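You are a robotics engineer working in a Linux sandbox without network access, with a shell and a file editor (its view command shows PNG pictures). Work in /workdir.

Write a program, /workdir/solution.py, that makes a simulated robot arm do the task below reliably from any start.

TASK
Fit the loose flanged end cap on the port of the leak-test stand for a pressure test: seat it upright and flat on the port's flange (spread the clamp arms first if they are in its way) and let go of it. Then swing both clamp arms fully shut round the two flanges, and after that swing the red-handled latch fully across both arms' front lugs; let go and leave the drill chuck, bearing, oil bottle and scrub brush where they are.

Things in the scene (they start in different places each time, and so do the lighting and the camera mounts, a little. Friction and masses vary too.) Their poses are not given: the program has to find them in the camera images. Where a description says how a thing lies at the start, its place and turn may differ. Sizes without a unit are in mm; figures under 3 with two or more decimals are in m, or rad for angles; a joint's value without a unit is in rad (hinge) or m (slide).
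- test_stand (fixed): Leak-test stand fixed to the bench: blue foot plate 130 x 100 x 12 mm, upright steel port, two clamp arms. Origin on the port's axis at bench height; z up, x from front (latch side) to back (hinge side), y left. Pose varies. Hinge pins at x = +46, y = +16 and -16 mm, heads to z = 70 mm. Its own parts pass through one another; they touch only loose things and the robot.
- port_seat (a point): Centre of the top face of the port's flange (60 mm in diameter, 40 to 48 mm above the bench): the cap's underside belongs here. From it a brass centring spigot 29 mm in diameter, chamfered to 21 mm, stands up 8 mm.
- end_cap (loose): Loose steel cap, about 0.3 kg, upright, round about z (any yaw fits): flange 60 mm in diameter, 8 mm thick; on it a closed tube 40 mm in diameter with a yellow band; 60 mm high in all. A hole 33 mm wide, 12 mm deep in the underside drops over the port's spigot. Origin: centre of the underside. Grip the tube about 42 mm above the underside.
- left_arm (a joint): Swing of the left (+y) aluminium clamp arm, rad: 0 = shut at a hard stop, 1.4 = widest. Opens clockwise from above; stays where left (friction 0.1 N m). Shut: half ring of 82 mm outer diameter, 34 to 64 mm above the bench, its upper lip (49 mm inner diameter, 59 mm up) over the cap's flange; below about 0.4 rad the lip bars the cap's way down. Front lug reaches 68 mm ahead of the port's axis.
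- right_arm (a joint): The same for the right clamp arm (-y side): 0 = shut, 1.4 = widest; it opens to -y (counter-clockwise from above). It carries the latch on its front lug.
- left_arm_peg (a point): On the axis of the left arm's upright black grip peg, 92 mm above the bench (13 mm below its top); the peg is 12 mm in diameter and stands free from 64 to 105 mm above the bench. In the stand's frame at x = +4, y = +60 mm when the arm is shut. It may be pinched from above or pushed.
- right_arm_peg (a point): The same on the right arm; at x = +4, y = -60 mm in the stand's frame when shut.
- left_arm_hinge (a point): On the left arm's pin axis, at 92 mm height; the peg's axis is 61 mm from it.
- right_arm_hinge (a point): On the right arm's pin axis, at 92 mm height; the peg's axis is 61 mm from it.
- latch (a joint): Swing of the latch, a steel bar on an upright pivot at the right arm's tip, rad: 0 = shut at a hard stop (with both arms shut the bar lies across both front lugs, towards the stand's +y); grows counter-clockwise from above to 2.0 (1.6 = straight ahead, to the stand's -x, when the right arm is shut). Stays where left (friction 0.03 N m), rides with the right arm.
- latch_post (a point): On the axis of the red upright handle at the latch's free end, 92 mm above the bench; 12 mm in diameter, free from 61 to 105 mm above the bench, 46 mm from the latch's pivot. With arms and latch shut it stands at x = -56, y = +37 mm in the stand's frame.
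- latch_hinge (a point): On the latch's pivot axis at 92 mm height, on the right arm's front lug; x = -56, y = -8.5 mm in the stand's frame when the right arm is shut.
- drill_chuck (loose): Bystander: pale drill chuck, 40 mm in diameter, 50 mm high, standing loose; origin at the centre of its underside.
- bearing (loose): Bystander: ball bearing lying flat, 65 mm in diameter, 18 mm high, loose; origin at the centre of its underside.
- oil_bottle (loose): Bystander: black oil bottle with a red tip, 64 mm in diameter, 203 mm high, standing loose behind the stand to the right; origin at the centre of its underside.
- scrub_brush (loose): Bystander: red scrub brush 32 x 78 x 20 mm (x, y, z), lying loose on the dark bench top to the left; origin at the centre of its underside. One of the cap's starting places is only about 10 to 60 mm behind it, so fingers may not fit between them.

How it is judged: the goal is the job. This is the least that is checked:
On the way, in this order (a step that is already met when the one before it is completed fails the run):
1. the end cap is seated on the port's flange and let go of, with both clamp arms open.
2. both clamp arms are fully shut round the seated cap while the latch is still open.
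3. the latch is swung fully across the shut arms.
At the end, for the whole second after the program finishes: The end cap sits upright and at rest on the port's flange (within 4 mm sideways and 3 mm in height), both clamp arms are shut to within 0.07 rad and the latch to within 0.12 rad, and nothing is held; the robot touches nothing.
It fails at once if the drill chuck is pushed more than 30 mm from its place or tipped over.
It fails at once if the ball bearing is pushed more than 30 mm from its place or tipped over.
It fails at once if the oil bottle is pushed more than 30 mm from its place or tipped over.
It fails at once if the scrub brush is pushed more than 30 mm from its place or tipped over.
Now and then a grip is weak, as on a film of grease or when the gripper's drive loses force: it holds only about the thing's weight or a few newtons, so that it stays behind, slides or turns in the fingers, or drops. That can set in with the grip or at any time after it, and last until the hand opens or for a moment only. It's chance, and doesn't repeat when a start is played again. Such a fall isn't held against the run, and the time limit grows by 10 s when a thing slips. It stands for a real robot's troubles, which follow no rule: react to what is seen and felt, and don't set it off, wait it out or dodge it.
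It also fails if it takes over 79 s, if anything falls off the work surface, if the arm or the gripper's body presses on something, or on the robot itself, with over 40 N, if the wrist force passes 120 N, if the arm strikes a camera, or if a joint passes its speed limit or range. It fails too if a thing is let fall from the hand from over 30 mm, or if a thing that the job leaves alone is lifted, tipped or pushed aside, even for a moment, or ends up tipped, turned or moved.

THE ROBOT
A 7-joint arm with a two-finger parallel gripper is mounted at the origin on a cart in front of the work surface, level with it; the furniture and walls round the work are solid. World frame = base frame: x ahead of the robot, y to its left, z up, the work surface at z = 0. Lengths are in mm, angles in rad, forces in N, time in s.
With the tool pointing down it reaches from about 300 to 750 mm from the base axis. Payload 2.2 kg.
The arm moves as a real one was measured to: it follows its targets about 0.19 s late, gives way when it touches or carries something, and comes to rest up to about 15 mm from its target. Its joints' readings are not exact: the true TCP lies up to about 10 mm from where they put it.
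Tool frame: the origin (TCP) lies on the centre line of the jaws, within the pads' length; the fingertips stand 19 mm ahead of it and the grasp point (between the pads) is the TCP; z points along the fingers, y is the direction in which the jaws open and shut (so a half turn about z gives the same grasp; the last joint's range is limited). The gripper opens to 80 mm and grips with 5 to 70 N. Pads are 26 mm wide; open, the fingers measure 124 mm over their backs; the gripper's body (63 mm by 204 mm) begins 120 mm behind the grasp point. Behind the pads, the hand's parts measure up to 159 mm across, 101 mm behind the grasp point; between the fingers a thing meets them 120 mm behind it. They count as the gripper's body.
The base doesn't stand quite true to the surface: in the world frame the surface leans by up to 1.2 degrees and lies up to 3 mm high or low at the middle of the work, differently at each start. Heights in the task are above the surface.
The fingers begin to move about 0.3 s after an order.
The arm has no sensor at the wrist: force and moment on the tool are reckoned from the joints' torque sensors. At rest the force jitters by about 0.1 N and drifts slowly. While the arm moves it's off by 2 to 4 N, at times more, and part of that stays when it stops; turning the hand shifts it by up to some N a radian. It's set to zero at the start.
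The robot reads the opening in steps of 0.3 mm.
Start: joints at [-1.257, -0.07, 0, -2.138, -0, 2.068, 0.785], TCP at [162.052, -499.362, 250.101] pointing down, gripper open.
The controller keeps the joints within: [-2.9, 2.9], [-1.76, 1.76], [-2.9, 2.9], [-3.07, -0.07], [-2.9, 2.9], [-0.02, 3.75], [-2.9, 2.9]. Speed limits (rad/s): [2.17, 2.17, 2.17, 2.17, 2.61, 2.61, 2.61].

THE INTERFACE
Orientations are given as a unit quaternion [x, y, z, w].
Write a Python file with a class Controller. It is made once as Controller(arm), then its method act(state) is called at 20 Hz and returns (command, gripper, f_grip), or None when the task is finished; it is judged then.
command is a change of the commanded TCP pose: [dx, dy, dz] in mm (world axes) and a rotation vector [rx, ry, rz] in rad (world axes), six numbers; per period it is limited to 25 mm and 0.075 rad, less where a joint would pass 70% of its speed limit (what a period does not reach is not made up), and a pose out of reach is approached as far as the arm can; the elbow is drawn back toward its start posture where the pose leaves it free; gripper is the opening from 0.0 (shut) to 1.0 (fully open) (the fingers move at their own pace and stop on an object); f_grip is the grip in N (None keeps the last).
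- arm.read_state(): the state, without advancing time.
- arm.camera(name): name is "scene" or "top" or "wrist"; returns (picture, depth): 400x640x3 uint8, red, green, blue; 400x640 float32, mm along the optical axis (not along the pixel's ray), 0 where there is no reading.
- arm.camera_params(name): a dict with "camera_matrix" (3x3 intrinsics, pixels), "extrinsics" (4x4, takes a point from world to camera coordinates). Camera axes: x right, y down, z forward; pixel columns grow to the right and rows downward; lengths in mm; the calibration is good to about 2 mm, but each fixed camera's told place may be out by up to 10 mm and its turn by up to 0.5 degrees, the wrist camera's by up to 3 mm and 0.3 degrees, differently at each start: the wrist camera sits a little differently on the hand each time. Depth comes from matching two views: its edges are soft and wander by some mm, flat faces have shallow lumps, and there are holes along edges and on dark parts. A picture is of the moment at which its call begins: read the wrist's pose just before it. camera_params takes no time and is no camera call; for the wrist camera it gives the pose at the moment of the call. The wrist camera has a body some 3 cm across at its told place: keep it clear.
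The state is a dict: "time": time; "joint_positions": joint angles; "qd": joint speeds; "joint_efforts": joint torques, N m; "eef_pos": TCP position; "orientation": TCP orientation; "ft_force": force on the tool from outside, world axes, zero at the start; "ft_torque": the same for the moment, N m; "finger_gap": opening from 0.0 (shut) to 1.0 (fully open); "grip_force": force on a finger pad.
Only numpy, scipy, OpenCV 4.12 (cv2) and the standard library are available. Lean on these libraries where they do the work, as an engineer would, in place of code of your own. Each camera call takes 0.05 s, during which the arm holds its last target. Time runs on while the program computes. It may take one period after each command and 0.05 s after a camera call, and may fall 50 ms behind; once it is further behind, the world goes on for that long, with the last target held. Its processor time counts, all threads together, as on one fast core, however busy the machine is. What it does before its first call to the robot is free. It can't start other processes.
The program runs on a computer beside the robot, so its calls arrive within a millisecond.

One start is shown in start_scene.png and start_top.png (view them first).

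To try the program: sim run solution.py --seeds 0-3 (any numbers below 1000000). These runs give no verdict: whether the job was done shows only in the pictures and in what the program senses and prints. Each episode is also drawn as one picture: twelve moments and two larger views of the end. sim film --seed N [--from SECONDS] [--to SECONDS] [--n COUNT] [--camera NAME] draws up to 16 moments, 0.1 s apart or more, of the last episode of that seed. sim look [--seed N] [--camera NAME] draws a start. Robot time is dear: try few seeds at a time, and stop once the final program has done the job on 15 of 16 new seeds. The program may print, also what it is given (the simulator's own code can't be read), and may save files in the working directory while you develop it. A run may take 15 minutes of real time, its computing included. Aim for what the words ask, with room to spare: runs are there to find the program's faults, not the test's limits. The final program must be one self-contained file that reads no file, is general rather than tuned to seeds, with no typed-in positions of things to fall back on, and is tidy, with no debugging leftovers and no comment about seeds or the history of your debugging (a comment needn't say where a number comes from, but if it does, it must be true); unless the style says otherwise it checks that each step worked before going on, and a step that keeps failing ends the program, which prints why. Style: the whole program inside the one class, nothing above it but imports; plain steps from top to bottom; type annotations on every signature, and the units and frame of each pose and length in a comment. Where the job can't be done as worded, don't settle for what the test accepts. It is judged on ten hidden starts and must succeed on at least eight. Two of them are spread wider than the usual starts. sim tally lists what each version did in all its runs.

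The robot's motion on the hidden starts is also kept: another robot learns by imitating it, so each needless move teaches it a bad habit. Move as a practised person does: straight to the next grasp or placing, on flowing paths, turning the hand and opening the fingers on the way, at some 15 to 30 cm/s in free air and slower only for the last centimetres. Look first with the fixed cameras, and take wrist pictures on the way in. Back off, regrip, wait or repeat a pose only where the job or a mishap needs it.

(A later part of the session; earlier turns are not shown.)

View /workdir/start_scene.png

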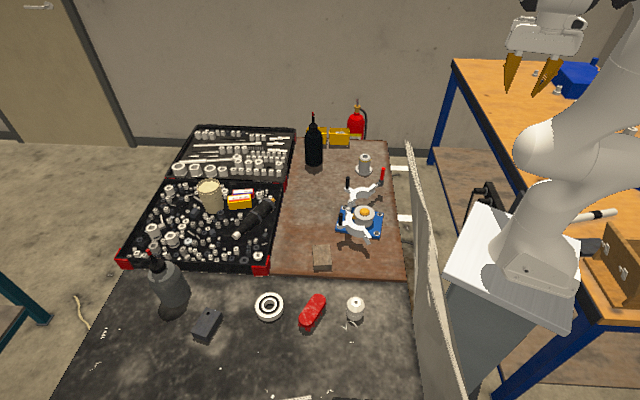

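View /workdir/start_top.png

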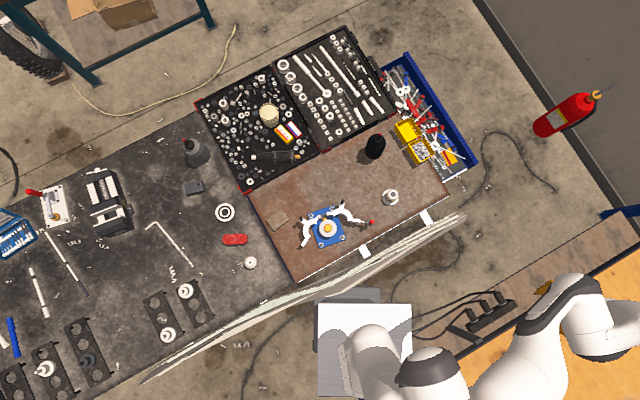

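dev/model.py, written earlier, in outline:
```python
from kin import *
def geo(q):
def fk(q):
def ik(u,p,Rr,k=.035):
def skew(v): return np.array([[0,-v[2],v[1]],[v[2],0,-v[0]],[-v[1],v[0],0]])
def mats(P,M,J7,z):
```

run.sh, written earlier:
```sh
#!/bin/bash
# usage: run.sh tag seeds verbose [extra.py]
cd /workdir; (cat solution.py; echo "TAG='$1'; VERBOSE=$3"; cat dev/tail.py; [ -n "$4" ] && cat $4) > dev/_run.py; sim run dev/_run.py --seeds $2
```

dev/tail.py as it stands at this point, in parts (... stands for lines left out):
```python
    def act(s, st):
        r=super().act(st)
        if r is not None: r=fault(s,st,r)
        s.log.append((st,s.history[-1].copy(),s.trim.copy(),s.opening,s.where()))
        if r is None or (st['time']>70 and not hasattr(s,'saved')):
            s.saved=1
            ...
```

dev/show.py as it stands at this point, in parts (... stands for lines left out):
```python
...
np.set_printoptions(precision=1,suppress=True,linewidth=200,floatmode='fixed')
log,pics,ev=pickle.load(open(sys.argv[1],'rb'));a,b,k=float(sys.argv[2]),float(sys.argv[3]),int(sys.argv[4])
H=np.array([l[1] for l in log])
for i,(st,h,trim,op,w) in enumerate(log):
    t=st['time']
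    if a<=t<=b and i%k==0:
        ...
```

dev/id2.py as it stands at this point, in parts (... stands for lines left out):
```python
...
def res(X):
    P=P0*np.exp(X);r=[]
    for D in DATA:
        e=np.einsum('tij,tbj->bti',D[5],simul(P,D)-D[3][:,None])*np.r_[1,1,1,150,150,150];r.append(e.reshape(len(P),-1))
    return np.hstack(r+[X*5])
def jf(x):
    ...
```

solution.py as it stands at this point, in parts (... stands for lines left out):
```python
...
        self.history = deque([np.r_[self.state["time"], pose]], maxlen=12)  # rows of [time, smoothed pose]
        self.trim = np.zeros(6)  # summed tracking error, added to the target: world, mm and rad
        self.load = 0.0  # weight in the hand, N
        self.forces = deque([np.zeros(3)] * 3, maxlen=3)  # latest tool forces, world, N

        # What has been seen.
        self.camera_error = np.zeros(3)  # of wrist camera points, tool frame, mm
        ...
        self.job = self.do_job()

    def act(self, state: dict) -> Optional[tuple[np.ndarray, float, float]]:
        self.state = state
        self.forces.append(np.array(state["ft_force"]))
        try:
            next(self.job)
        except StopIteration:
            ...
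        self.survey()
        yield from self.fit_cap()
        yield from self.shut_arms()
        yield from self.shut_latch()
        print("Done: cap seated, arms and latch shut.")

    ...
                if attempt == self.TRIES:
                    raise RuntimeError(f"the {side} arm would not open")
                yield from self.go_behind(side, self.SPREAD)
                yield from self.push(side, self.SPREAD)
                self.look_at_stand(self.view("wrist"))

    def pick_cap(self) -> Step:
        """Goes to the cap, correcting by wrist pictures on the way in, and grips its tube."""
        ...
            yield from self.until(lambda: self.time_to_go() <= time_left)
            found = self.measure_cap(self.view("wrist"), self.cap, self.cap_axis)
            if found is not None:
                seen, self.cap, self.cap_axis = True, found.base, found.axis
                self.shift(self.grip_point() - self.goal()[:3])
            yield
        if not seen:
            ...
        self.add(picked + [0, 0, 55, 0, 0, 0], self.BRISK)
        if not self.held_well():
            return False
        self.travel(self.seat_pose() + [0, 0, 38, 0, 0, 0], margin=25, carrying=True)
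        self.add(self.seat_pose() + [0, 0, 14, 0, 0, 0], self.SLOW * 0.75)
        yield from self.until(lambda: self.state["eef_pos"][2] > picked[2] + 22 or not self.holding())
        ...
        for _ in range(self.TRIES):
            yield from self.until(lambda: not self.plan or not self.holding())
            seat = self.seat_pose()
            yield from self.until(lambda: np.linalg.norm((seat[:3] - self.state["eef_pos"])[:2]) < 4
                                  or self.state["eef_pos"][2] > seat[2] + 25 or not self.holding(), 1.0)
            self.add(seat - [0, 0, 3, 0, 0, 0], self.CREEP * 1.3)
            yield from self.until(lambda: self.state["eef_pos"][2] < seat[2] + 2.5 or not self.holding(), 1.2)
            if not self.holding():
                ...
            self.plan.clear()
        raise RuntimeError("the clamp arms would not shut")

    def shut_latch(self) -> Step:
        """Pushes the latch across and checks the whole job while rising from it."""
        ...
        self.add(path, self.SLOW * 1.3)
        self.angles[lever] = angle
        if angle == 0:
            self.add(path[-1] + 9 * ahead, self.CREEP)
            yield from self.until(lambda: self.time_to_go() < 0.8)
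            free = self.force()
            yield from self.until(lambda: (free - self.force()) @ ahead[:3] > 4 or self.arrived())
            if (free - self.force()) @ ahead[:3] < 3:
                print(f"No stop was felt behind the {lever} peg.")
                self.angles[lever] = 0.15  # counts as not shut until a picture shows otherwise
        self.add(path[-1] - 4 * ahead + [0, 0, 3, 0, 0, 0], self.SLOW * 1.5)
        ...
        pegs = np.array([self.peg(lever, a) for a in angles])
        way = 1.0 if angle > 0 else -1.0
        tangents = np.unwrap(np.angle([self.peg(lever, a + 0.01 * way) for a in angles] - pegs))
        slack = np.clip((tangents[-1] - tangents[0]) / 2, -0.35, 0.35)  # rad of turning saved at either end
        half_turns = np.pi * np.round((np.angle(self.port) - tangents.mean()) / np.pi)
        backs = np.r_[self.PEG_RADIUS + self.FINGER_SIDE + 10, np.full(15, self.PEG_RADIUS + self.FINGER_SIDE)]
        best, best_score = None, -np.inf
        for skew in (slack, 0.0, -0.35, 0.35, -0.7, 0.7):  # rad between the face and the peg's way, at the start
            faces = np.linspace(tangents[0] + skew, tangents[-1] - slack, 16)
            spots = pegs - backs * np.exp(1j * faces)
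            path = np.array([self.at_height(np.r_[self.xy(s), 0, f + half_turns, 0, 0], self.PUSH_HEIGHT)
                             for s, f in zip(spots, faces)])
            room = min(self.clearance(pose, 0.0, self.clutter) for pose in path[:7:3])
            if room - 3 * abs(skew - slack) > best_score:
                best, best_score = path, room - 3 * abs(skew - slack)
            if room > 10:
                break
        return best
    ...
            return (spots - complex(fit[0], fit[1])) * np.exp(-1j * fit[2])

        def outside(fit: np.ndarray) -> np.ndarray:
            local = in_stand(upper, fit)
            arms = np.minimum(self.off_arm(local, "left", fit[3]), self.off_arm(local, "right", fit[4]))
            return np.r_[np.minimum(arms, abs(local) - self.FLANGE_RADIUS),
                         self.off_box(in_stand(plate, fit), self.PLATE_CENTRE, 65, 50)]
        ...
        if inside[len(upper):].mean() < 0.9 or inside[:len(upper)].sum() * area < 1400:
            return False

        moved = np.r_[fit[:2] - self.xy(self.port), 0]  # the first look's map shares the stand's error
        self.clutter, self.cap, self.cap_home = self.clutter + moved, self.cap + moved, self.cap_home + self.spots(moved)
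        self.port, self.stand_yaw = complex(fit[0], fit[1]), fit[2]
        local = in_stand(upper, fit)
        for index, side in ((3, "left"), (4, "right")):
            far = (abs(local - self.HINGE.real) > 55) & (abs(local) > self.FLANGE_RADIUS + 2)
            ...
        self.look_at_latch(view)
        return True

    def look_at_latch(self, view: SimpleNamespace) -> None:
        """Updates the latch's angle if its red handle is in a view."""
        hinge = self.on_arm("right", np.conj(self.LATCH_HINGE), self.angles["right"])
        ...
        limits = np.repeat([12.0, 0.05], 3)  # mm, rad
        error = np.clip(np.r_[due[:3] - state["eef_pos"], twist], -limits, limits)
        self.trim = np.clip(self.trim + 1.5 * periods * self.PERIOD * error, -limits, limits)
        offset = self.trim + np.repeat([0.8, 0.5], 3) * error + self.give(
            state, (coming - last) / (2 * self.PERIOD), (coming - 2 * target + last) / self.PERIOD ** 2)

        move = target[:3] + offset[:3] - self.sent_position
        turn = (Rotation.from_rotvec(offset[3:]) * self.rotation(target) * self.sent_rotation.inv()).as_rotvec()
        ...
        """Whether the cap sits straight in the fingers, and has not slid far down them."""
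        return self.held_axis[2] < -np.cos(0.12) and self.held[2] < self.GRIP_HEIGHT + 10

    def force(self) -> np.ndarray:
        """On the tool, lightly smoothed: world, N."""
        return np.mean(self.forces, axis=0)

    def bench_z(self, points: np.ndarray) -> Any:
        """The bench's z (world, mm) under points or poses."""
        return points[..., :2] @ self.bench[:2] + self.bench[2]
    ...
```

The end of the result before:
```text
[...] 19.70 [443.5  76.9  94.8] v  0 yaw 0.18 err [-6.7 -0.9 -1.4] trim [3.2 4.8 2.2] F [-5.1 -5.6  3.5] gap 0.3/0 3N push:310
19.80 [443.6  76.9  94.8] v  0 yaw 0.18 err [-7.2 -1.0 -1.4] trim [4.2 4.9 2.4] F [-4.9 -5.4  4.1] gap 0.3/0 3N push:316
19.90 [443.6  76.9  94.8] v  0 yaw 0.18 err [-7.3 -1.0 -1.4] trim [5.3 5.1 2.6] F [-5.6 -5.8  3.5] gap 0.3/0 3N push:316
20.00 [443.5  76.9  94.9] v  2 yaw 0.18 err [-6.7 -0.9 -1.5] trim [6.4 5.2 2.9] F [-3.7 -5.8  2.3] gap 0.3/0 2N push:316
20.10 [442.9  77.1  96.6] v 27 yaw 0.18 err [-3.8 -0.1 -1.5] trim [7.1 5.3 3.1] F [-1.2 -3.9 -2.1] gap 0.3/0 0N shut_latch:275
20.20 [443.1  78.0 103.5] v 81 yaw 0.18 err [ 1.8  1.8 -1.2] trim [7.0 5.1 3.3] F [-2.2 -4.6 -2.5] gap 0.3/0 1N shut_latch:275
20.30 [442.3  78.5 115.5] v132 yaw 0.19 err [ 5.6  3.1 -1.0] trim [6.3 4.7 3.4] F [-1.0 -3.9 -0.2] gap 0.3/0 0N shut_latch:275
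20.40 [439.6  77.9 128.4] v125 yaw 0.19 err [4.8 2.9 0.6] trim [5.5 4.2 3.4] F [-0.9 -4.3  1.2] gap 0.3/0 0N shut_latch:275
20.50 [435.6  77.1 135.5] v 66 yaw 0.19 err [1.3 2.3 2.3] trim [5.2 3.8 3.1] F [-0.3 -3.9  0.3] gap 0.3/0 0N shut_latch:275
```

```bash
cd /workdir; export OPENBLAS_NUM_THREADS=1; cat > dev/tune2.py <<'E'
from model import *
import sys,re
sys.path.insert(0,'.')
from multiprocessing import Pool
np.set_printoptions(precision=2,suppress=True,linewidth=200)
L=pickle.load(open('data/run_b_502_41.pkl','rb'))[0];H=np.array([l[1] for l in L]);PF=np.load('data/P.npy')
T=np.arange(0,20.5,.05);REF=np.array([np.interp(T,H[:,0],c) for c in H.T[1:]]).T
S=np.r_[[1e-3]*3,1,1,1]
import solution
C0=object.__new__(solution.Controller)
def run(a):
    c,seed=a;rng=np.random.default_rng(seed);P=PF.copy()
    if seed: P[14:21]*=np.exp(rng.normal(0,.2,7));P[:14]*=np.exp(rng.normal(0,.07,14))
    P[25]=c['delay'];P[7:14]*=c['damp'];P[23]*=c['damp']
    P=P[None];q=Q0[None].copy();v=q*0;u=Q0.copy();U=[u];I=np.zeros(6);E=[];ep=np.zeros(6);X=[];C0.load=0;sent=REF[0,:3].copy()
    at=lambda t:np.array([np.interp(t,T,r) for r in REF.T])
    for i,t in enumerate(T):
        x,r=fk(q[0]);due=at(t-c['lag']);e=np.r_[due[:3]-x,(rot(due)*r.inv()).as_rotvec()];E.append(e);X.append(x)
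        I=I+.05*c['ki']*e
        tr=I+np.r_[c['kp']*e[:3],.5*e[3:]]+c['kd']*np.r_[(e-ep)[:3]/.05,0,0,0];ep=e
        tgt=at(t);tr=tr+C0.give(dict(joint_positions=q[0],eef_pos=x),(at(t+.05)-at(t-.05))/.1,c['m']*(at(t+.05)-2*tgt+at(t-.05))/.0025)
        d=tgt[:3]+tr[:3]-sent;sent=sent+d/max(1,np.linalg.norm(d)/24)
        u=ik(u,sent,R.from_rotvec(tr[3:])*rot(tgt));U.append(u)
        M,K,D=mats(P,*geo(q[0]))
        for k in range(1,5):
            s=i+1+(k*.0125-P[0,25])/.05;s=min(max(s,0),i+1);i0=int(s);uu=U[i0]+(U[min(i0+1,i+1)]-U[i0])*(s-i0)
            q,v=step(q,v,uu[None],M,K,D,P[:,14:21],.0125)
    if c.get('dump'): return np.array(X)
    E=np.array(E);n=np.linalg.norm(E[:,:3],axis=1);sp=np.linalg.norm(np.gradient(np.array(X),.05,axis=0),axis=1);slow=sp<110
    return np.sqrt(np.mean(n**2)),n.max(),np.sqrt(np.mean(n[slow]**2)),np.percentile(n[slow],95),np.sqrt(np.mean(np.diff(X,3,axis=0)**2))/.05**3/1e3
B=dict(lag=.1,ki=1.5,kp=.8,kd=0,m=1,delay=.104,damp=1)
if len(sys.argv)<2:
    t=np.array([l[0]['time'] for l in L]);X=np.array([l[0]['eef_pos'] for l in L]);rows=[];Y=[run(({**B,'dump':1,**d},0)) for d in ({},dict(delay=.12,damp=.85))]
    for j in range(3):
        ref=np.interp(t-.1,T,REF[:,j]);rows.append(('xyz'[j]+' real blue, model red/green',[X[:,j]-ref]+[np.interp(t,T,y[:,j])-ref for y in Y]))
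    plot(t,rows,'pics/h.png',H=300)
else:
  with Pool(4) as p:
    for c in eval(sys.argv[1]): print(c,np.mean(p.map(run,[({**B,**c},s) for s in range(4)]),0),flush=True)
E
python3 dev/tune2.py;python3 dev/tune2.py "[{**a,**d} for a in ({},dict(delay=.12,damp=.85)) for d in ({},dict(kp=.4),dict(kp=.4,kd=.05),dict(kp=.6,kd=.06),dict(kp=.6,kd=.1),dict(kp=.8,kd=.12),dict(kp=.6,kd=.08,ki=.8),dict(kp=.6,kd=.08,m=.8))]"
```

View /workdir/pics/h.png

```text
{} [2.23 5.6  1.98 3.67 2.49]
{'kp': 0.4} [2.54 6.44 2.3  4.06 2.44]
{'kp': 0.4, 'kd': 0.05} [2.39 6.06 2.23 3.89 2.5 ]
{'kp': 0.6, 'kd': 0.06} [2.18 5.62 2.03 3.61 2.55]
{'kp': 0.6, 'kd': 0.1} [2.14 5.45 2.02 3.58 2.73]
{'kp': 0.8, 'kd': 0.12} [2.07 5.21 1.93 3.43 3.14]
{'kp': 0.6, 'kd': 0.08, 'ki': 0.8} [2.23 5.87 2.08 3.78 2.6 ]
{'kp': 0.6, 'kd': 0.08, 'm': 0.8} [2.2  5.29 2.1  3.75 2.57]
{'delay': 0.12, 'damp': 0.85} [3.05 6.56 2.78 4.9  2.95]
{'delay': 0.12, 'damp': 0.85, 'kp': 0.4} [3.15 6.99 2.85 5.05 2.78]
{'delay': 0.12, 'damp': 0.85, 'kp': 0.4, 'kd': 0.05} [2.87 6.6  2.67 4.58 2.9 ]
{'delay': 0.12, 'damp': 0.85, 'kp': 0.6, 'kd': 0.06} [2.67 6.2  2.45 4.4  3.02]
{'delay': 0.12, 'damp': 0.85, 'kp': 0.6, 'kd': 0.1} [2.66 6.26 2.52 4.4  3.42]
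{'delay': 0.12, 'damp': 0.85, 'kp': 0.8, 'kd': 0.12} [3.5  9.59 3.14 5.96 5.74]
{'delay': 0.12, 'damp': 0.85, 'kp': 0.6, 'kd': 0.08, 'ki': 0.8} [2.68 6.34 2.5  4.35 3.12]
{'delay': 0.12, 'damp': 0.85, 'kp': 0.6, 'kd': 0.08, 'm': 0.8} [2.91 6.84 2.72 4.73 3.18]
```

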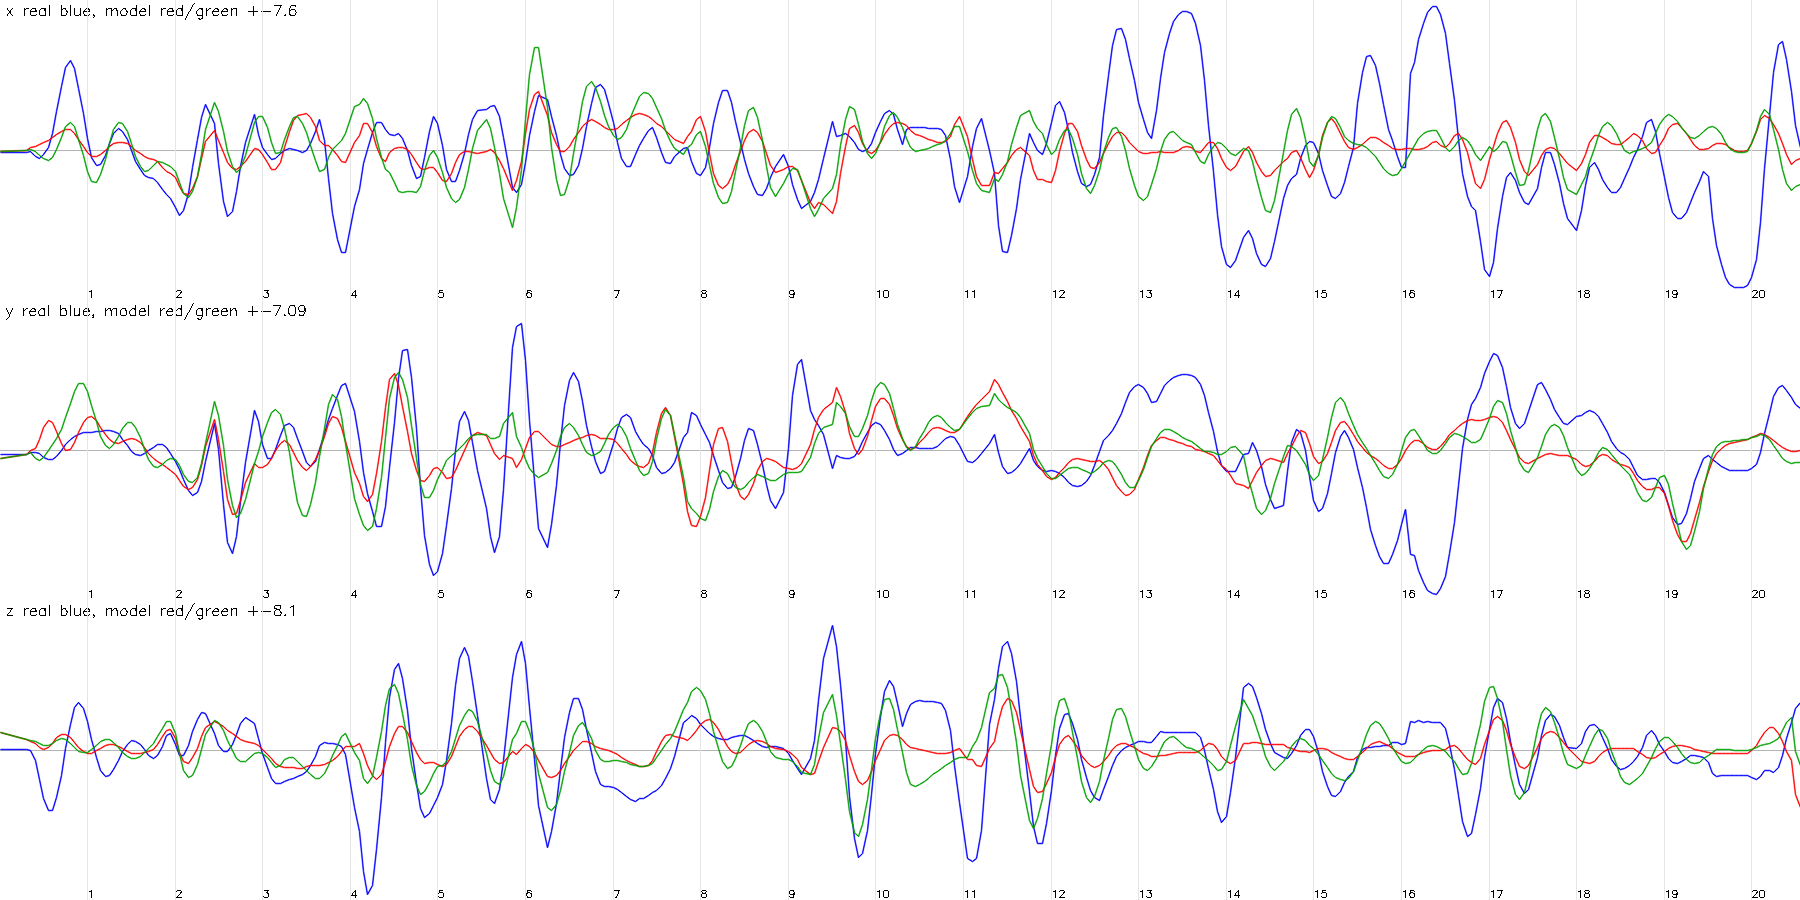

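```bash
cd /workdir; cat > dev/ed.py <<'E'
s=open('/workdir/solution.py').read()
def between(a,b,new):
    global s
    i=s.index(a);j=s.index(b,i);s=s[:i]+new+s[j:]
def rep(a,b):
    global s
    assert s.count(a)==1,(a,s.count(a));s=s.replace(a,b)
def save(): open('/workdir/solution.py','w').write(s)
E
cat > dev/e1.py <<'E'
from ed import *
rep("""        self.forces = deque([np.zeros(3)] * 3, maxlen=3)  # latest tool forces, world, N
""","""        self.error = np.zeros(6)  # latest tracking error: world, mm and rad
        self.speed = 0.0  # of the TCP, mm/s
""")
rep("""        self.state = state
        self.forces.append(np.array(state["ft_force"]))
""","""        moved = np.linalg.norm(state["eef_pos"] - self.state["eef_pos"])
        self.state, self.speed = state, moved / max(state["time"] - self.state["time"], self.PERIOD)
""")
between("    def force(","    def bench_z(","")
rep("""                yield from self.push(side, self.SPREAD)
""","""                yield from self.push(side, self.SPREAD)
                yield from self.until(lambda: self.time_to_go() < 0.27)
""")
rep("""                seen, self.cap, self.cap_axis = True, found.base, found.axis
""","""                if self.spots(self.cap) == self.cap_home:
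                    self.shift_map(self.spots(found.base - self.cap))
                seen, self.cap, self.cap_axis = True, found.base, found.axis
""")
rep("margin=25, carrying=True","margin=15, carrying=True")
rep("""            yield from self.until(lambda: np.linalg.norm((seat[:3] - self.state["eef_pos"])[:2]) < 4
                                  or self.state["eef_pos"][2] > seat[2] + 25 or not self.holding(), 1.0)
""","")
between("""            self.add(path[-1] + 9 * ahead""","""                print(f"No stop""","""            self.add(path[-1] + 10 * ahead, self.CREEP)
            yield from self.until(lambda: not self.plan)
            trim = self.trim
            yield from self.until(lambda: self.speed < 6 or self.arrived())
            self.trim = trim  # what built up against the stop is no error of the arm's
            if (self.goal()[:3] - self.state["eef_pos"]) @ ahead[:3] < 3:
""")
rep("""        slack = np.clip((tangents[-1] - tangents[0]) / 2, -0.35, 0.35)  # rad of turning saved at either end
""","""        half_sweep = (tangents[-1] - tangents[0]) / 2
        first, last = np.clip(half_sweep, [-0.5, -0.35], [0.5, 0.35])  # rad of turning saved at either end
""")
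rep("for skew in (slack,","for skew in (first,")
rep("tangents[-1] - slack, 16)","tangents[-1] - last, 16)")
rep("""            if room - 3 * abs(skew - slack) > best_score:
                best, best_score = path, room - 3 * abs(skew - slack)
""","""            score = room - 3 * abs(skew - first)
            if score > best_score:
                best, best_score = path, score
""")
between("        moved = np.r_[fit[:2]","        local = in_stand(upper, fit)\n        for index","""        self.shift_map(complex(fit[0], fit[1]) - self.port)
        self.stand_yaw = fit[2]
""")
rep("""    def look_at_latch(""",'''    def shift_map(self, offset: complex) -> None:
        """Moves all that has been seen by an offset (world, mm): it shares one camera error."""
        self.port, self.cap_home = self.port + offset, self.cap_home + offset
        self.clutter, self.cap = (points + [offset.real, offset.imag, 0] for points in (self.clutter, self.cap))

    def look_at_latch(''')
rep("""        offset = self.trim + np.repeat([0.8, 0.5], 3) * error + self.give(
            state, (coming - last) / (2 * self.PERIOD), (coming - 2 * target + last) / self.PERIOD ** 2)
""","""        offset = self.trim + 0.5 * error + np.repeat([0.07, 0.0], 3) * (error - self.error) / (periods * self.PERIOD)
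        offset += self.give(state, (coming - last) / (2 * self.PERIOD), (coming - 2 * target + last) / self.PERIOD ** 2)
        self.error = error
""")
save()
E
python3 dev/e1.py; sed -i 's/s.opening,s.where()))/s.opening,s.where(),s.sent_position,s.sent_rotation.as_quat(),s.load))/' dev/tail.py; sed -i 's/(st,h,trim,op,w) in/(st,h,trim,op,w,*_) in/' dev/show.py; dev/run.sh c 1-3 1
```

```text
seed 1: ran (19.88 s, 0.13 s of it while the program computed)
  peaks (forces smoothed over 0.04 s; joint_speed as a share of its limit): {'wrist_N': 10.96, 'joint_speed': 0.55}
  printed:
     0.05 stand True (545.9+92j) 0.307 [0.554, 0.926, 1.633] tcp [ 162.  -499.2  249.1]
    start (546+92j) 0.31 {'left': 0.55, 'right': 0.93, 'latch': 1.63} [411.  213.   -3.4] [-0.7 -1.   0. ]
     2.53 stand True (560.3+70.4j) 0.305 [0.55, 0.926, 1.633] tcp [434.   -5.  166.1]
     2.98 stand True (559.5+73.7j) 0.281 [0.538, 0.938, 1.598] tcp [506.5  89.1 155.5]
     4.18 stand True (559.8+77.2j) 0.29 [0.83, 0.926, 1.598] tcp [569.3 156.  105.1]
     4.78 cap guess [424.8 198.1  -3.4] -> None tcp [518.1 174.8 136.8]
     5.08 cap guess [424.8 198.1  -3.4] -> (array([423. , 198.6,   4.6]), array([0.2, 0.3]), 2019) tcp [458.8 188.7 127.4]
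     5.48 cap guess [423.  198.6   4.6] -> (array([422. , 199.4,   5. ]), array([ 0.1, -0.1]), 1775) tcp [424.3 195.8  95.8]
     6.98 cap guess [423.1 198.2  35.6] -> (array([422.6, 198.8,  35.4]), array([ 0.7, -0.2]), 1558) tcp [424.5 197.8  77.2]
     6.98 stand True (556.4+77.8j) 0.267 [0.822, 0.926, 1.598] tcp [424.5 197.8  77.2]
     6.98 held [-1.7 -1.3 41.9] [0.8 0.4]
     7.23 cap guess [434.4 187.7  72.4] -> (array([434.5, 187.1,  72.3]), array([0.4, 0.4]), 1546) tcp [436.1 186.8 114.2]
     7.23 stand True (557.9+76.3j) 0.299 [0.85, 0.926, 1.598] tcp [436.1 186.8 114.2]
     7.23 held [-1.7 -0.7 41.9] [ 0.8 -0.2]
     7.53 cap guess [484.2 142.8  90.7] -> (array([484.2, 143.4,  90.6]), array([ 1., -0.]), 1535) tcp [486.1 142.4 132.6]
     7.53 stand True (558.8+75.9j) 0.28 [0.837, 0.933, 1.598] tcp [486.1 142.4 132.6]
     7.53 held [-1.6 -1.4 41.9] [0.9 0.3]
     7.78 cap guess [528.6 101.9  88.3] -> (array([529.1, 101.8,  88.2]), array([0.7, 0.5]), 1542) tcp [530.8 101.  130.2]
     7.78 stand True (560+75.4j) 0.279 [0.832, 0.948, 1.557] tcp [530.8 101.  130.2]
     7.78 held [-1.2 -1.2 42. ] [ 0.5 -0.3]
     9.28 stand True (560.9+74.8j) 0.301 [0.859, 0.918, 1.584] tcp [559.6  73.9  94.6]
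     9.28 cap guess [560.9  74.8  51.5] -> (array([560.9,  74.9,  51.6]), array([0.2, 0.3]), 1766) tcp [559.6  73.9  94.6]
     9.48 stand True (560.7+75.1j) 0.284 [0.841, 0.936, 1.586] tcp [563.2  74.3 118.6]
     9.93 stand True (560.7+76.1j) 0.277 [0.82, 0.938, 1.586] tcp [586.9 132.8 147.4]
    12.18 stand True (561+76.5j) 0.28 [0.0, 0.931, 1.586] tcp [571.1 141.6 138.2]
    12.63 stand True (560.4+76.3j) 0.249 [-0.036, 1.014, 1.586] tcp [625.9  70.4 146.7]
    15.48 stand True (561+73.1j) 0.279 [-0.011, 0.011, 1.586] tcp [530.5  14.6 146. ]
    15.93 stand True (559+70j) 0.308 [0.021, -0.006, 1.535] tcp [482.    9.2 147. ]
    18.53 stand True (560.1+72.7j) 0.303 [0.029, -0.024, -0.007] tcp [473.7  75.6 140.4]
    18.53 cap guess [560.1  72.7  52.2] -> (array([561.3,  71.5,  52.3]), array([0.2, 0.5]), 1261) tcp [473.7  75.6 140.4]
    Done: cap seated, arms and latch shut.
    data/run_c_546_92.pkl end {'left': 0.029, 'right': -0.024, 'latch': -0.007}
seed 2: ran (18.75 s, 0.15 s of it while the program computed)
  peaks (forces smoothed over 0.04 s; joint_speed as a share of its limit): {'wrist_N': 9.07, 'joint_speed': 0.42}
  printed:
     0.05 stand True (506.8+180.8j) -0.302 [0.767, 1.035, 1.222] tcp [ 162.  -499.2  249.1]
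    start (507+181j) -0.3 {'left': 0.77, 'right': 1.03, 'latch': 1.22} [492.  471.   15.4] [-1.9  1.3  0. ]
     4.00 cap guess [492.  471.   15.4] -> (array([496.1, 471.1,   6.2]), array([-1.1, -0.8]), 1811) tcp [485.7 417.8 171.8]
     4.30 cap guess [496.1 471.1   6.2] -> (array([494.5, 471.4,   6.6]), array([-0.8, -0.5]), 1816) tcp [493.6 467.4 150.9]
     4.70 cap guess [494.5 471.4   6.6] -> (array([493.8, 473.3,   6.7]), array([-1.4, -1.1]), 1808) tcp [496.2 468.   94.5]
     6.15 cap guess [492.2 475.5  33. ] -> (array([490.7, 474.7,  33.5]), array([-0.5, -1. ]), 1670) tcp [491.3 473.3  71.7]
     6.15 stand False (508.7+183.1j) -0.302 [0.767, 1.035, 1.222] tcp [491.3 473.3  71.7]
     6.15 held [ 0.1 -1.  38.2] [-1.3  0.2]
     6.70 cap guess [501.1 376.8  80.6] -> (array([501.3, 376.8,  80.6]), array([-1.2, -0.5]), 1569) tcp [501.2 375.7 118.8]
     6.70 stand True (504.2+178.1j) -0.298 [0.78, 1.035, 1.222] tcp [501.2 375.7 118.8]
     6.70 held [ 0.3 -1.  38.2] [-1.3  0.5]
     7.00 cap guess [501.4 295.4  87.5] -> (array([501.3, 295.3,  87.6]), array([-1.2, -0.3]), 1618) tcp [501.  294.4 125.8]
     7.00 stand True (506+177.2j) -0.308 [0.771, 1.005, 1.222] tcp [501.  294.4 125.8]
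     7.00 held [ 0.2 -0.9 38.2] [-1.2  0.4]
     7.25 cap guess [503.3 220.1  89.5] -> (array([503.1, 220.1,  89.4]), array([-1.1,  0.1]), 1626) tcp [502.8 219.2 127.6]
     7.25 stand True (507.5+177j) -0.322 [0.771, 1.037, 1.175] tcp [502.8 219.2 127.6]
     7.25 held [ 0.1 -0.8 38.2] [-0.9 -0. ]
     8.70 stand True (508.9+176.6j) -0.333 [0.742, 1.046, 1.189] tcp [504.8 175.2  89.3]
     8.70 cap guess [508.9 176.6  50.1] -> (array([508.9, 177.7,  50.6]), array([-0.6, -0.4]), 1805) tcp [504.8 175.2  89.3]
     8.95 stand True (508.9+176.1j) -0.325 [0.759, 1.034, 1.202] tcp [509.3 177.3 123.2]
     9.40 stand True (508.8+176.7j) -0.33 [0.748, 1.036, 1.202] tcp [564.7 212.9 149.4]
    11.60 stand True (508.7+177.1j) -0.336 [0.0, 1.039, 1.202] tcp [554.9 225.3 137.5]
    12.05 stand True (509.9+174.8j) -0.319 [0.0, 1.026, 1.202] tcp [561.5 127.7 143.3]
    14.65 stand True (509.4+173.4j) -0.312 [-0.001, 0.001, 1.202] tcp [480.2 131.  140.7]
    15.10 stand True (507.3+174.7j) -0.321 [-0.009, 0.019, 1.181] tcp [422.7 178.4 143. ]
    17.40 stand True (507+175.1j) -0.319 [0.002, 0.003, 0.001] tcp [438.5 225.2 138.2]
    17.40 cap guess [507.  175.1  51. ] -> (array([507.8, 175.3,  51.6]), array([-0.7, -1.1]), 1218) tcp [438.5 225.2 138.2]
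    Done: cap seated, arms and latch shut.
    data/run_c_507_181.pkl end {'left': 0.002, 'right': 0.003, 'latch': 0.001}
seed 3: ran (20.52 s, 0.17 s of it while the program computed)
  peaks (forces smoothed over 0.04 s; joint_speed as a share of its limit): {'wrist_N': 8.63, 'joint_speed': 0.5}
  printed:
     0.05 stand True (480.2+97.7j) 0.073 [0.382, 0.897, 1.374] tcp [ 162.  -499.2  249.1]
    start (480+98j) 0.07 {'left': 0.38, 'right': 0.9, 'latch': 1.37} [ 525.  -132.     2.7] [0.6 0.9 0. ]
     2.52 stand True (487.5+98.4j) 0.017 [0.373, 0.941, 1.378] tcp [412.   -3.6 172. ]
     2.97 stand True (486.8+102.5j) 0.027 [0.369, 0.934, 1.359] tcp [464.7 115.7 153.9]
     4.27 stand True (486.7+105.7j) 0.028 [0.89, 0.925, 1.359] tcp [518.3 177.6 104.6]
     5.47 cap guess [ 531.5 -124.     2.7] -> (array([ 527.3, -131.8,    2.5]), array([-1.7,  0.7]), 1138) tcp [527.5 -55.2 154.9]
     5.77 cap guess [ 527.3 -131.8    2.5] -> (array([ 527.4, -132.8,    1.9]), array([-1.6,  0.7]), 1802) tcp [ 530.  -120.8  146.1]
     6.17 cap guess [ 527.4 -132.8    1.9] -> (array([ 528.1, -132.1,    1.7]), array([-1.5,  0.4]), 1756) tcp [ 526.4 -132.3   93.6]
     7.67 cap guess [ 526.5 -131.9   30.9] -> (array([ 527.1, -131.5,   30.7]), array([-1.1,  0.3]), 1588) tcp [ 527.  -132.1   72.5]
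     7.67 stand False (483.3+97.6j) 0.028 [0.89, 0.925, 1.359] tcp [ 527.  -132.1   72.5]
     7.67 held [ 0.5 -0.3 41.8] [-0.7 -1.1]
     8.17 cap guess [512.9 -52.2 102.3] -> (array([512.9, -52.5, 102.3]), array([-1. ,  0.8]), 1559) tcp [512.6 -52.7 144.1]
     8.17 stand True (489.7+99.2j) 0.027 [0.89, 0.923, 1.359] tcp [512.6 -52.7 144.1]
     8.17 held [ 0.4 -0.1 41.8] [-0.6 -1.2]
     8.47 cap guess [500.    7.4 120.3] -> (array([500.1,   7.7, 120.3]), array([-0.6,  0.4]), 1545) tcp [499.7   7.1 162. ]
     8.47 stand True (489.3+100.3j) 0.026 [0.895, 0.916, 1.359] tcp [499.7   7.1 162. ]
     8.47 held [ 0.5 -0.3 41.8] [-0.5 -0.8]
     8.72 cap guess [495.4  70.5 112.6] -> (array([495.2,  69.6, 112.6]), array([-0.9,  0.7]), 1580) tcp [494.7  70.  154.4]
     8.72 stand True (488.2+102.1j) 0.021 [0.892, 0.94, 1.359] tcp [494.7  70.  154.4]
     8.72 held [ 0.3  0.6 41.8] [-0.4 -0.9]
    10.22 stand True (487.6+104.1j) 0.027 [0.897, 0.93, 1.399] tcp [487.8 100.8  93.1]
    10.22 cap guess [487.6 104.1  49.7] -> (array([487. , 104. ,  49.9]), array([-1.6, -0.3]), 1832) tcp [487.8 100.8  93.1]
    10.42 stand True (487.4+103.4j) 0.033 [0.905, 0.923, 1.377] tcp [489.8 102.9 114.9]
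    10.87 stand True (487.3+104.3j) 0.027 [0.888, 0.931, 1.377] tcp [528.  150.2 148. ]
    13.17 stand True (487.2+104.6j) 0.022 [0.0, 0.934, 1.377] tcp [515.6 158.5 141. ]
    13.62 stand True (489+103.6j) 0.013 [0.0, 0.946, 1.377] tcp [549.5  70.6 146.9]
    16.22 stand True (488.3+101.2j) 0.035 [-0.0, -0.014, 1.377] tcp [466.5  51.7 140.7]
    16.67 stand True (485.5+100.7j) 0.044 [0.009, 0.0, 1.367] tcp [403.3  69.8 141.5]
    19.17 stand True (485.7+102.6j) 0.041 [0.021, -0.011, 0.019] tcp [404.1 126.5 136.5]
    19.17 cap guess [485.7 102.6  50.7] -> (array([486.5, 101.3,  50.9]), array([-1.2, -0.1]), 1257) tcp [404.1 126.5 136.5]
    Done: cap seated, arms and latch shut.
    data/run_c_480_98.pkl end {'left': 0.021, 'right': -0.011, 'latch': 0.019}
seed 1 drawn, picture: /workdir/pics/film_14_1.png
seed 2 drawn, picture: /workdir/pics/film_14_2.png
seed 3 drawn, picture: /workdir/pics/film_14_3.png
3 run
```

View /workdir/pics/film_14_1.png

```bash
cd /workdir; export OPENBLAS_NUM_THREADS=1; cat > dev/id5.py <<'E'
from model import *
from scipy.optimize import least_squares
import sys,glob
np.set_printoptions(precision=3,suppress=True,linewidth=200)
def prep(f):
    L=pickle.load(open(f,'rb'))[0][:-1]
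    Q=np.array([l[0]['joint_positions'] for l in L]);t=np.array([l[0]['time'] for l in L]);tc=np.array([l[1][0] for l in L]);u=Q[0].copy();U=[]
    for l in L: u=ik(u,l[5],R.from_quat(l[6]),.038);U.append(u)
    z=np.array([l[0]['eef_pos'][2] for l in L]);w=np.array([l[4] for l in L])
    contact=np.array([(x.startswith(('push','go_behind','shut_latch')) and zz<125) or x.startswith(('let_go',)) or (x.startswith('seat') and zz<103) or (l[0]['grip_force']>.5 and l[7]==0) or (l[7]>0 and zz<55) for x,zz,l in zip(w,z,L)])
    return t,tc,np.array(U),Q,[geo(q) for q in Q],np.array([jac(l[0]['joint_positions'],l[0]['eef_pos']) for l in L]),contact,np.array([l[7] for l in L]),np.array([l[0]['qd'] for l in L])
DATA=[prep(f) for f in glob.glob('data/run_c_*')]
PI=np.r_[np.load('data/P.npy'),1,.3,.3,.3,.3]
def simul(P,D):
    t,tc,U,Q,G,J,con,load,QD=D;q=np.repeat(Q[:1],len(P),0);v=q*0;out=[q];dt=.0125
    tt=np.arange(0,t[-1]+.1,dt);UU=np.array([[np.interp(tt-p[25],tc,U[:,j]) for j in range(7)] for p in P]).transpose(2,0,1);n=0
    for i in range(len(t)-1):
        M,K,Dm=mats(P,*G[i]);M=M*P[:,28,None,None];M[:,range(4),range(4)]+=P[:,29:33]
        while tt[n]<t[i+1]-1e-3: n+=1;q,v=step(q,v,UU[n],M,K,Dm,P[:,14:21],dt,-load[i]*J[i][2]/1e3)
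        if con[i+1]: q=np.repeat(Q[i+1:i+2],len(P),0);v=np.repeat(QD[i+1:i+2],len(P),0)
        out.append(q)
    return np.array(out)
def res(X):
    P=PI*np.exp(X);r=[]
    for D in DATA:
        e=np.einsum('tij,tbj->bti',D[5],simul(P,D)-D[3][:,None])*np.r_[1,1,1,150,150,150];r.append(e.reshape(len(P),-1))
    return np.hstack(r+[X*5])
def jf(x):
    r=res(x+np.vstack([0*x,np.eye(len(x))*.02]));return ((r[1:]-r[0])/.02).T
x=PI*0;print('init',np.std(res(x[None])))
s=least_squares(lambda x:res(x[None])[0],x,jf,max_nfev=15);P=PI*np.exp(s.x);print(P[:7],P[7:14],P[14:21],P[21:],np.std(s.fun[:-33].reshape(-1,6),0),sep='\n');np.save('data/P2.npy',P)
rows=[]
for f in sorted(glob.glob('data/run_c_*')):
    L=pickle.load(open(f,'rb'))[0];H=np.array([l[1] for l in L]);t=np.array([l[0]['time'] for l in L]);X=np.array([l[0]['eef_pos'] for l in L]);T=np.arange(0,19,.05)
    rows.append((f+' err xyz',[np.interp(T,t,X[:,j])-np.interp(T-.1,H[:,0],H[:,j+1]) for j in range(3)]))
    rows.append(('speed',[np.interp(T,t,np.linalg.norm(np.gradient(X,t,axis=0),axis=1)),np.interp(T,t,X[:,2])]))
plot(T,rows,'pics/h.png')
E
python3 dev/id5.py
```

View /workdir/pics/h.png

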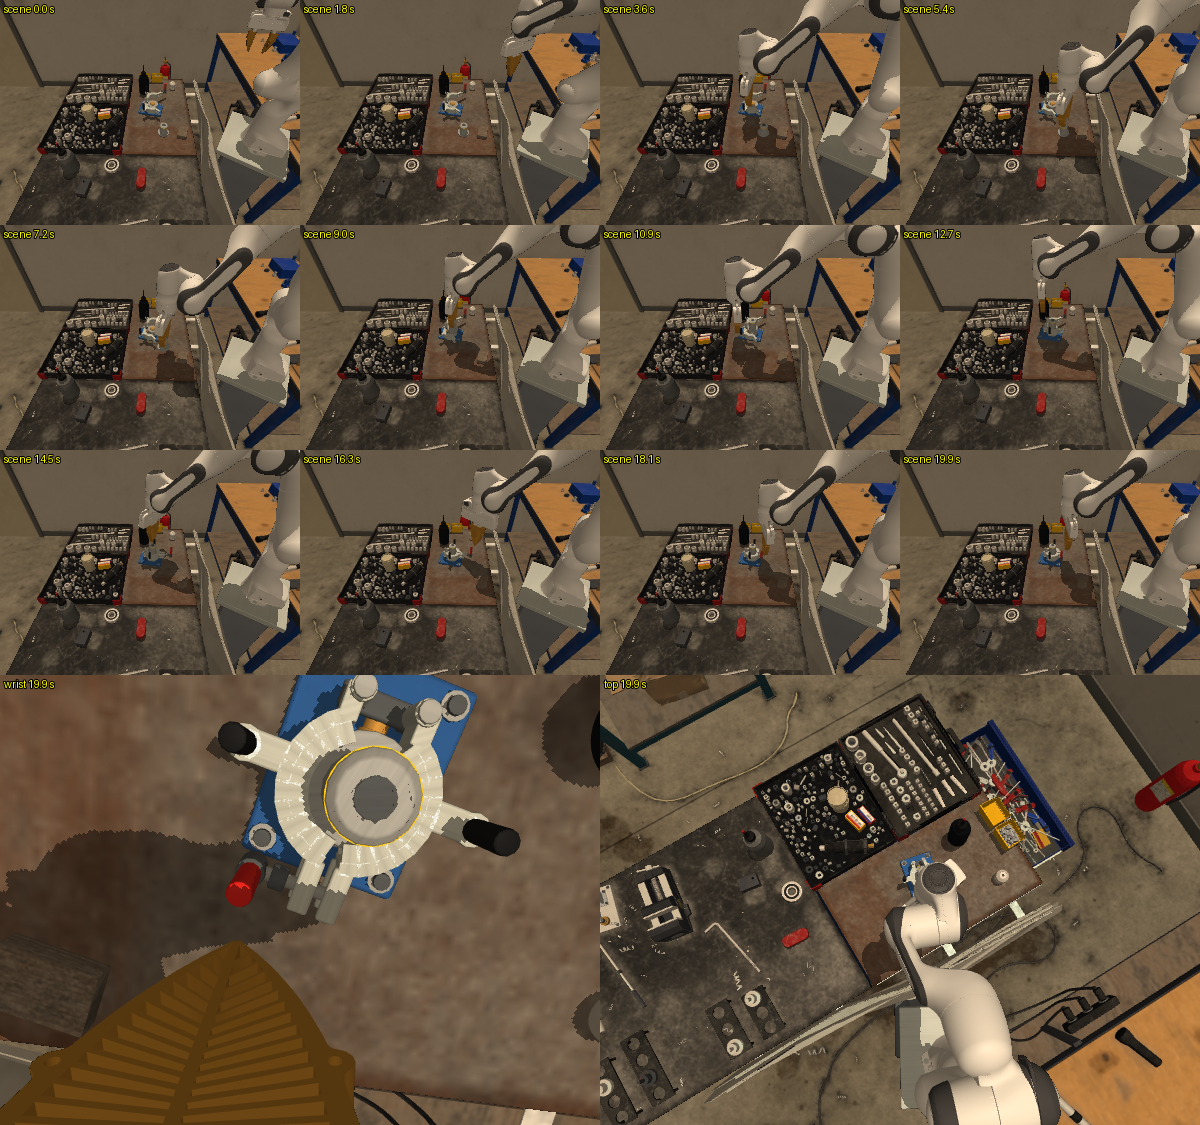

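```text
init 1.6070997038818107
[17.485 21.529 25.596 19.655 13.363 13.127 10.063]
[2.99  5.583 1.171 5.429 1.384 1.193 1.49 ]
[1.132 0.777 0.776 0.537 0.323 0.371 0.304]
[275.897   7.66   28.917   1.302   0.111   0.079   0.108   0.584   0.328   0.246   0.594   0.149]
[1.465 2.009 1.229 0.464 0.401 0.797]
```

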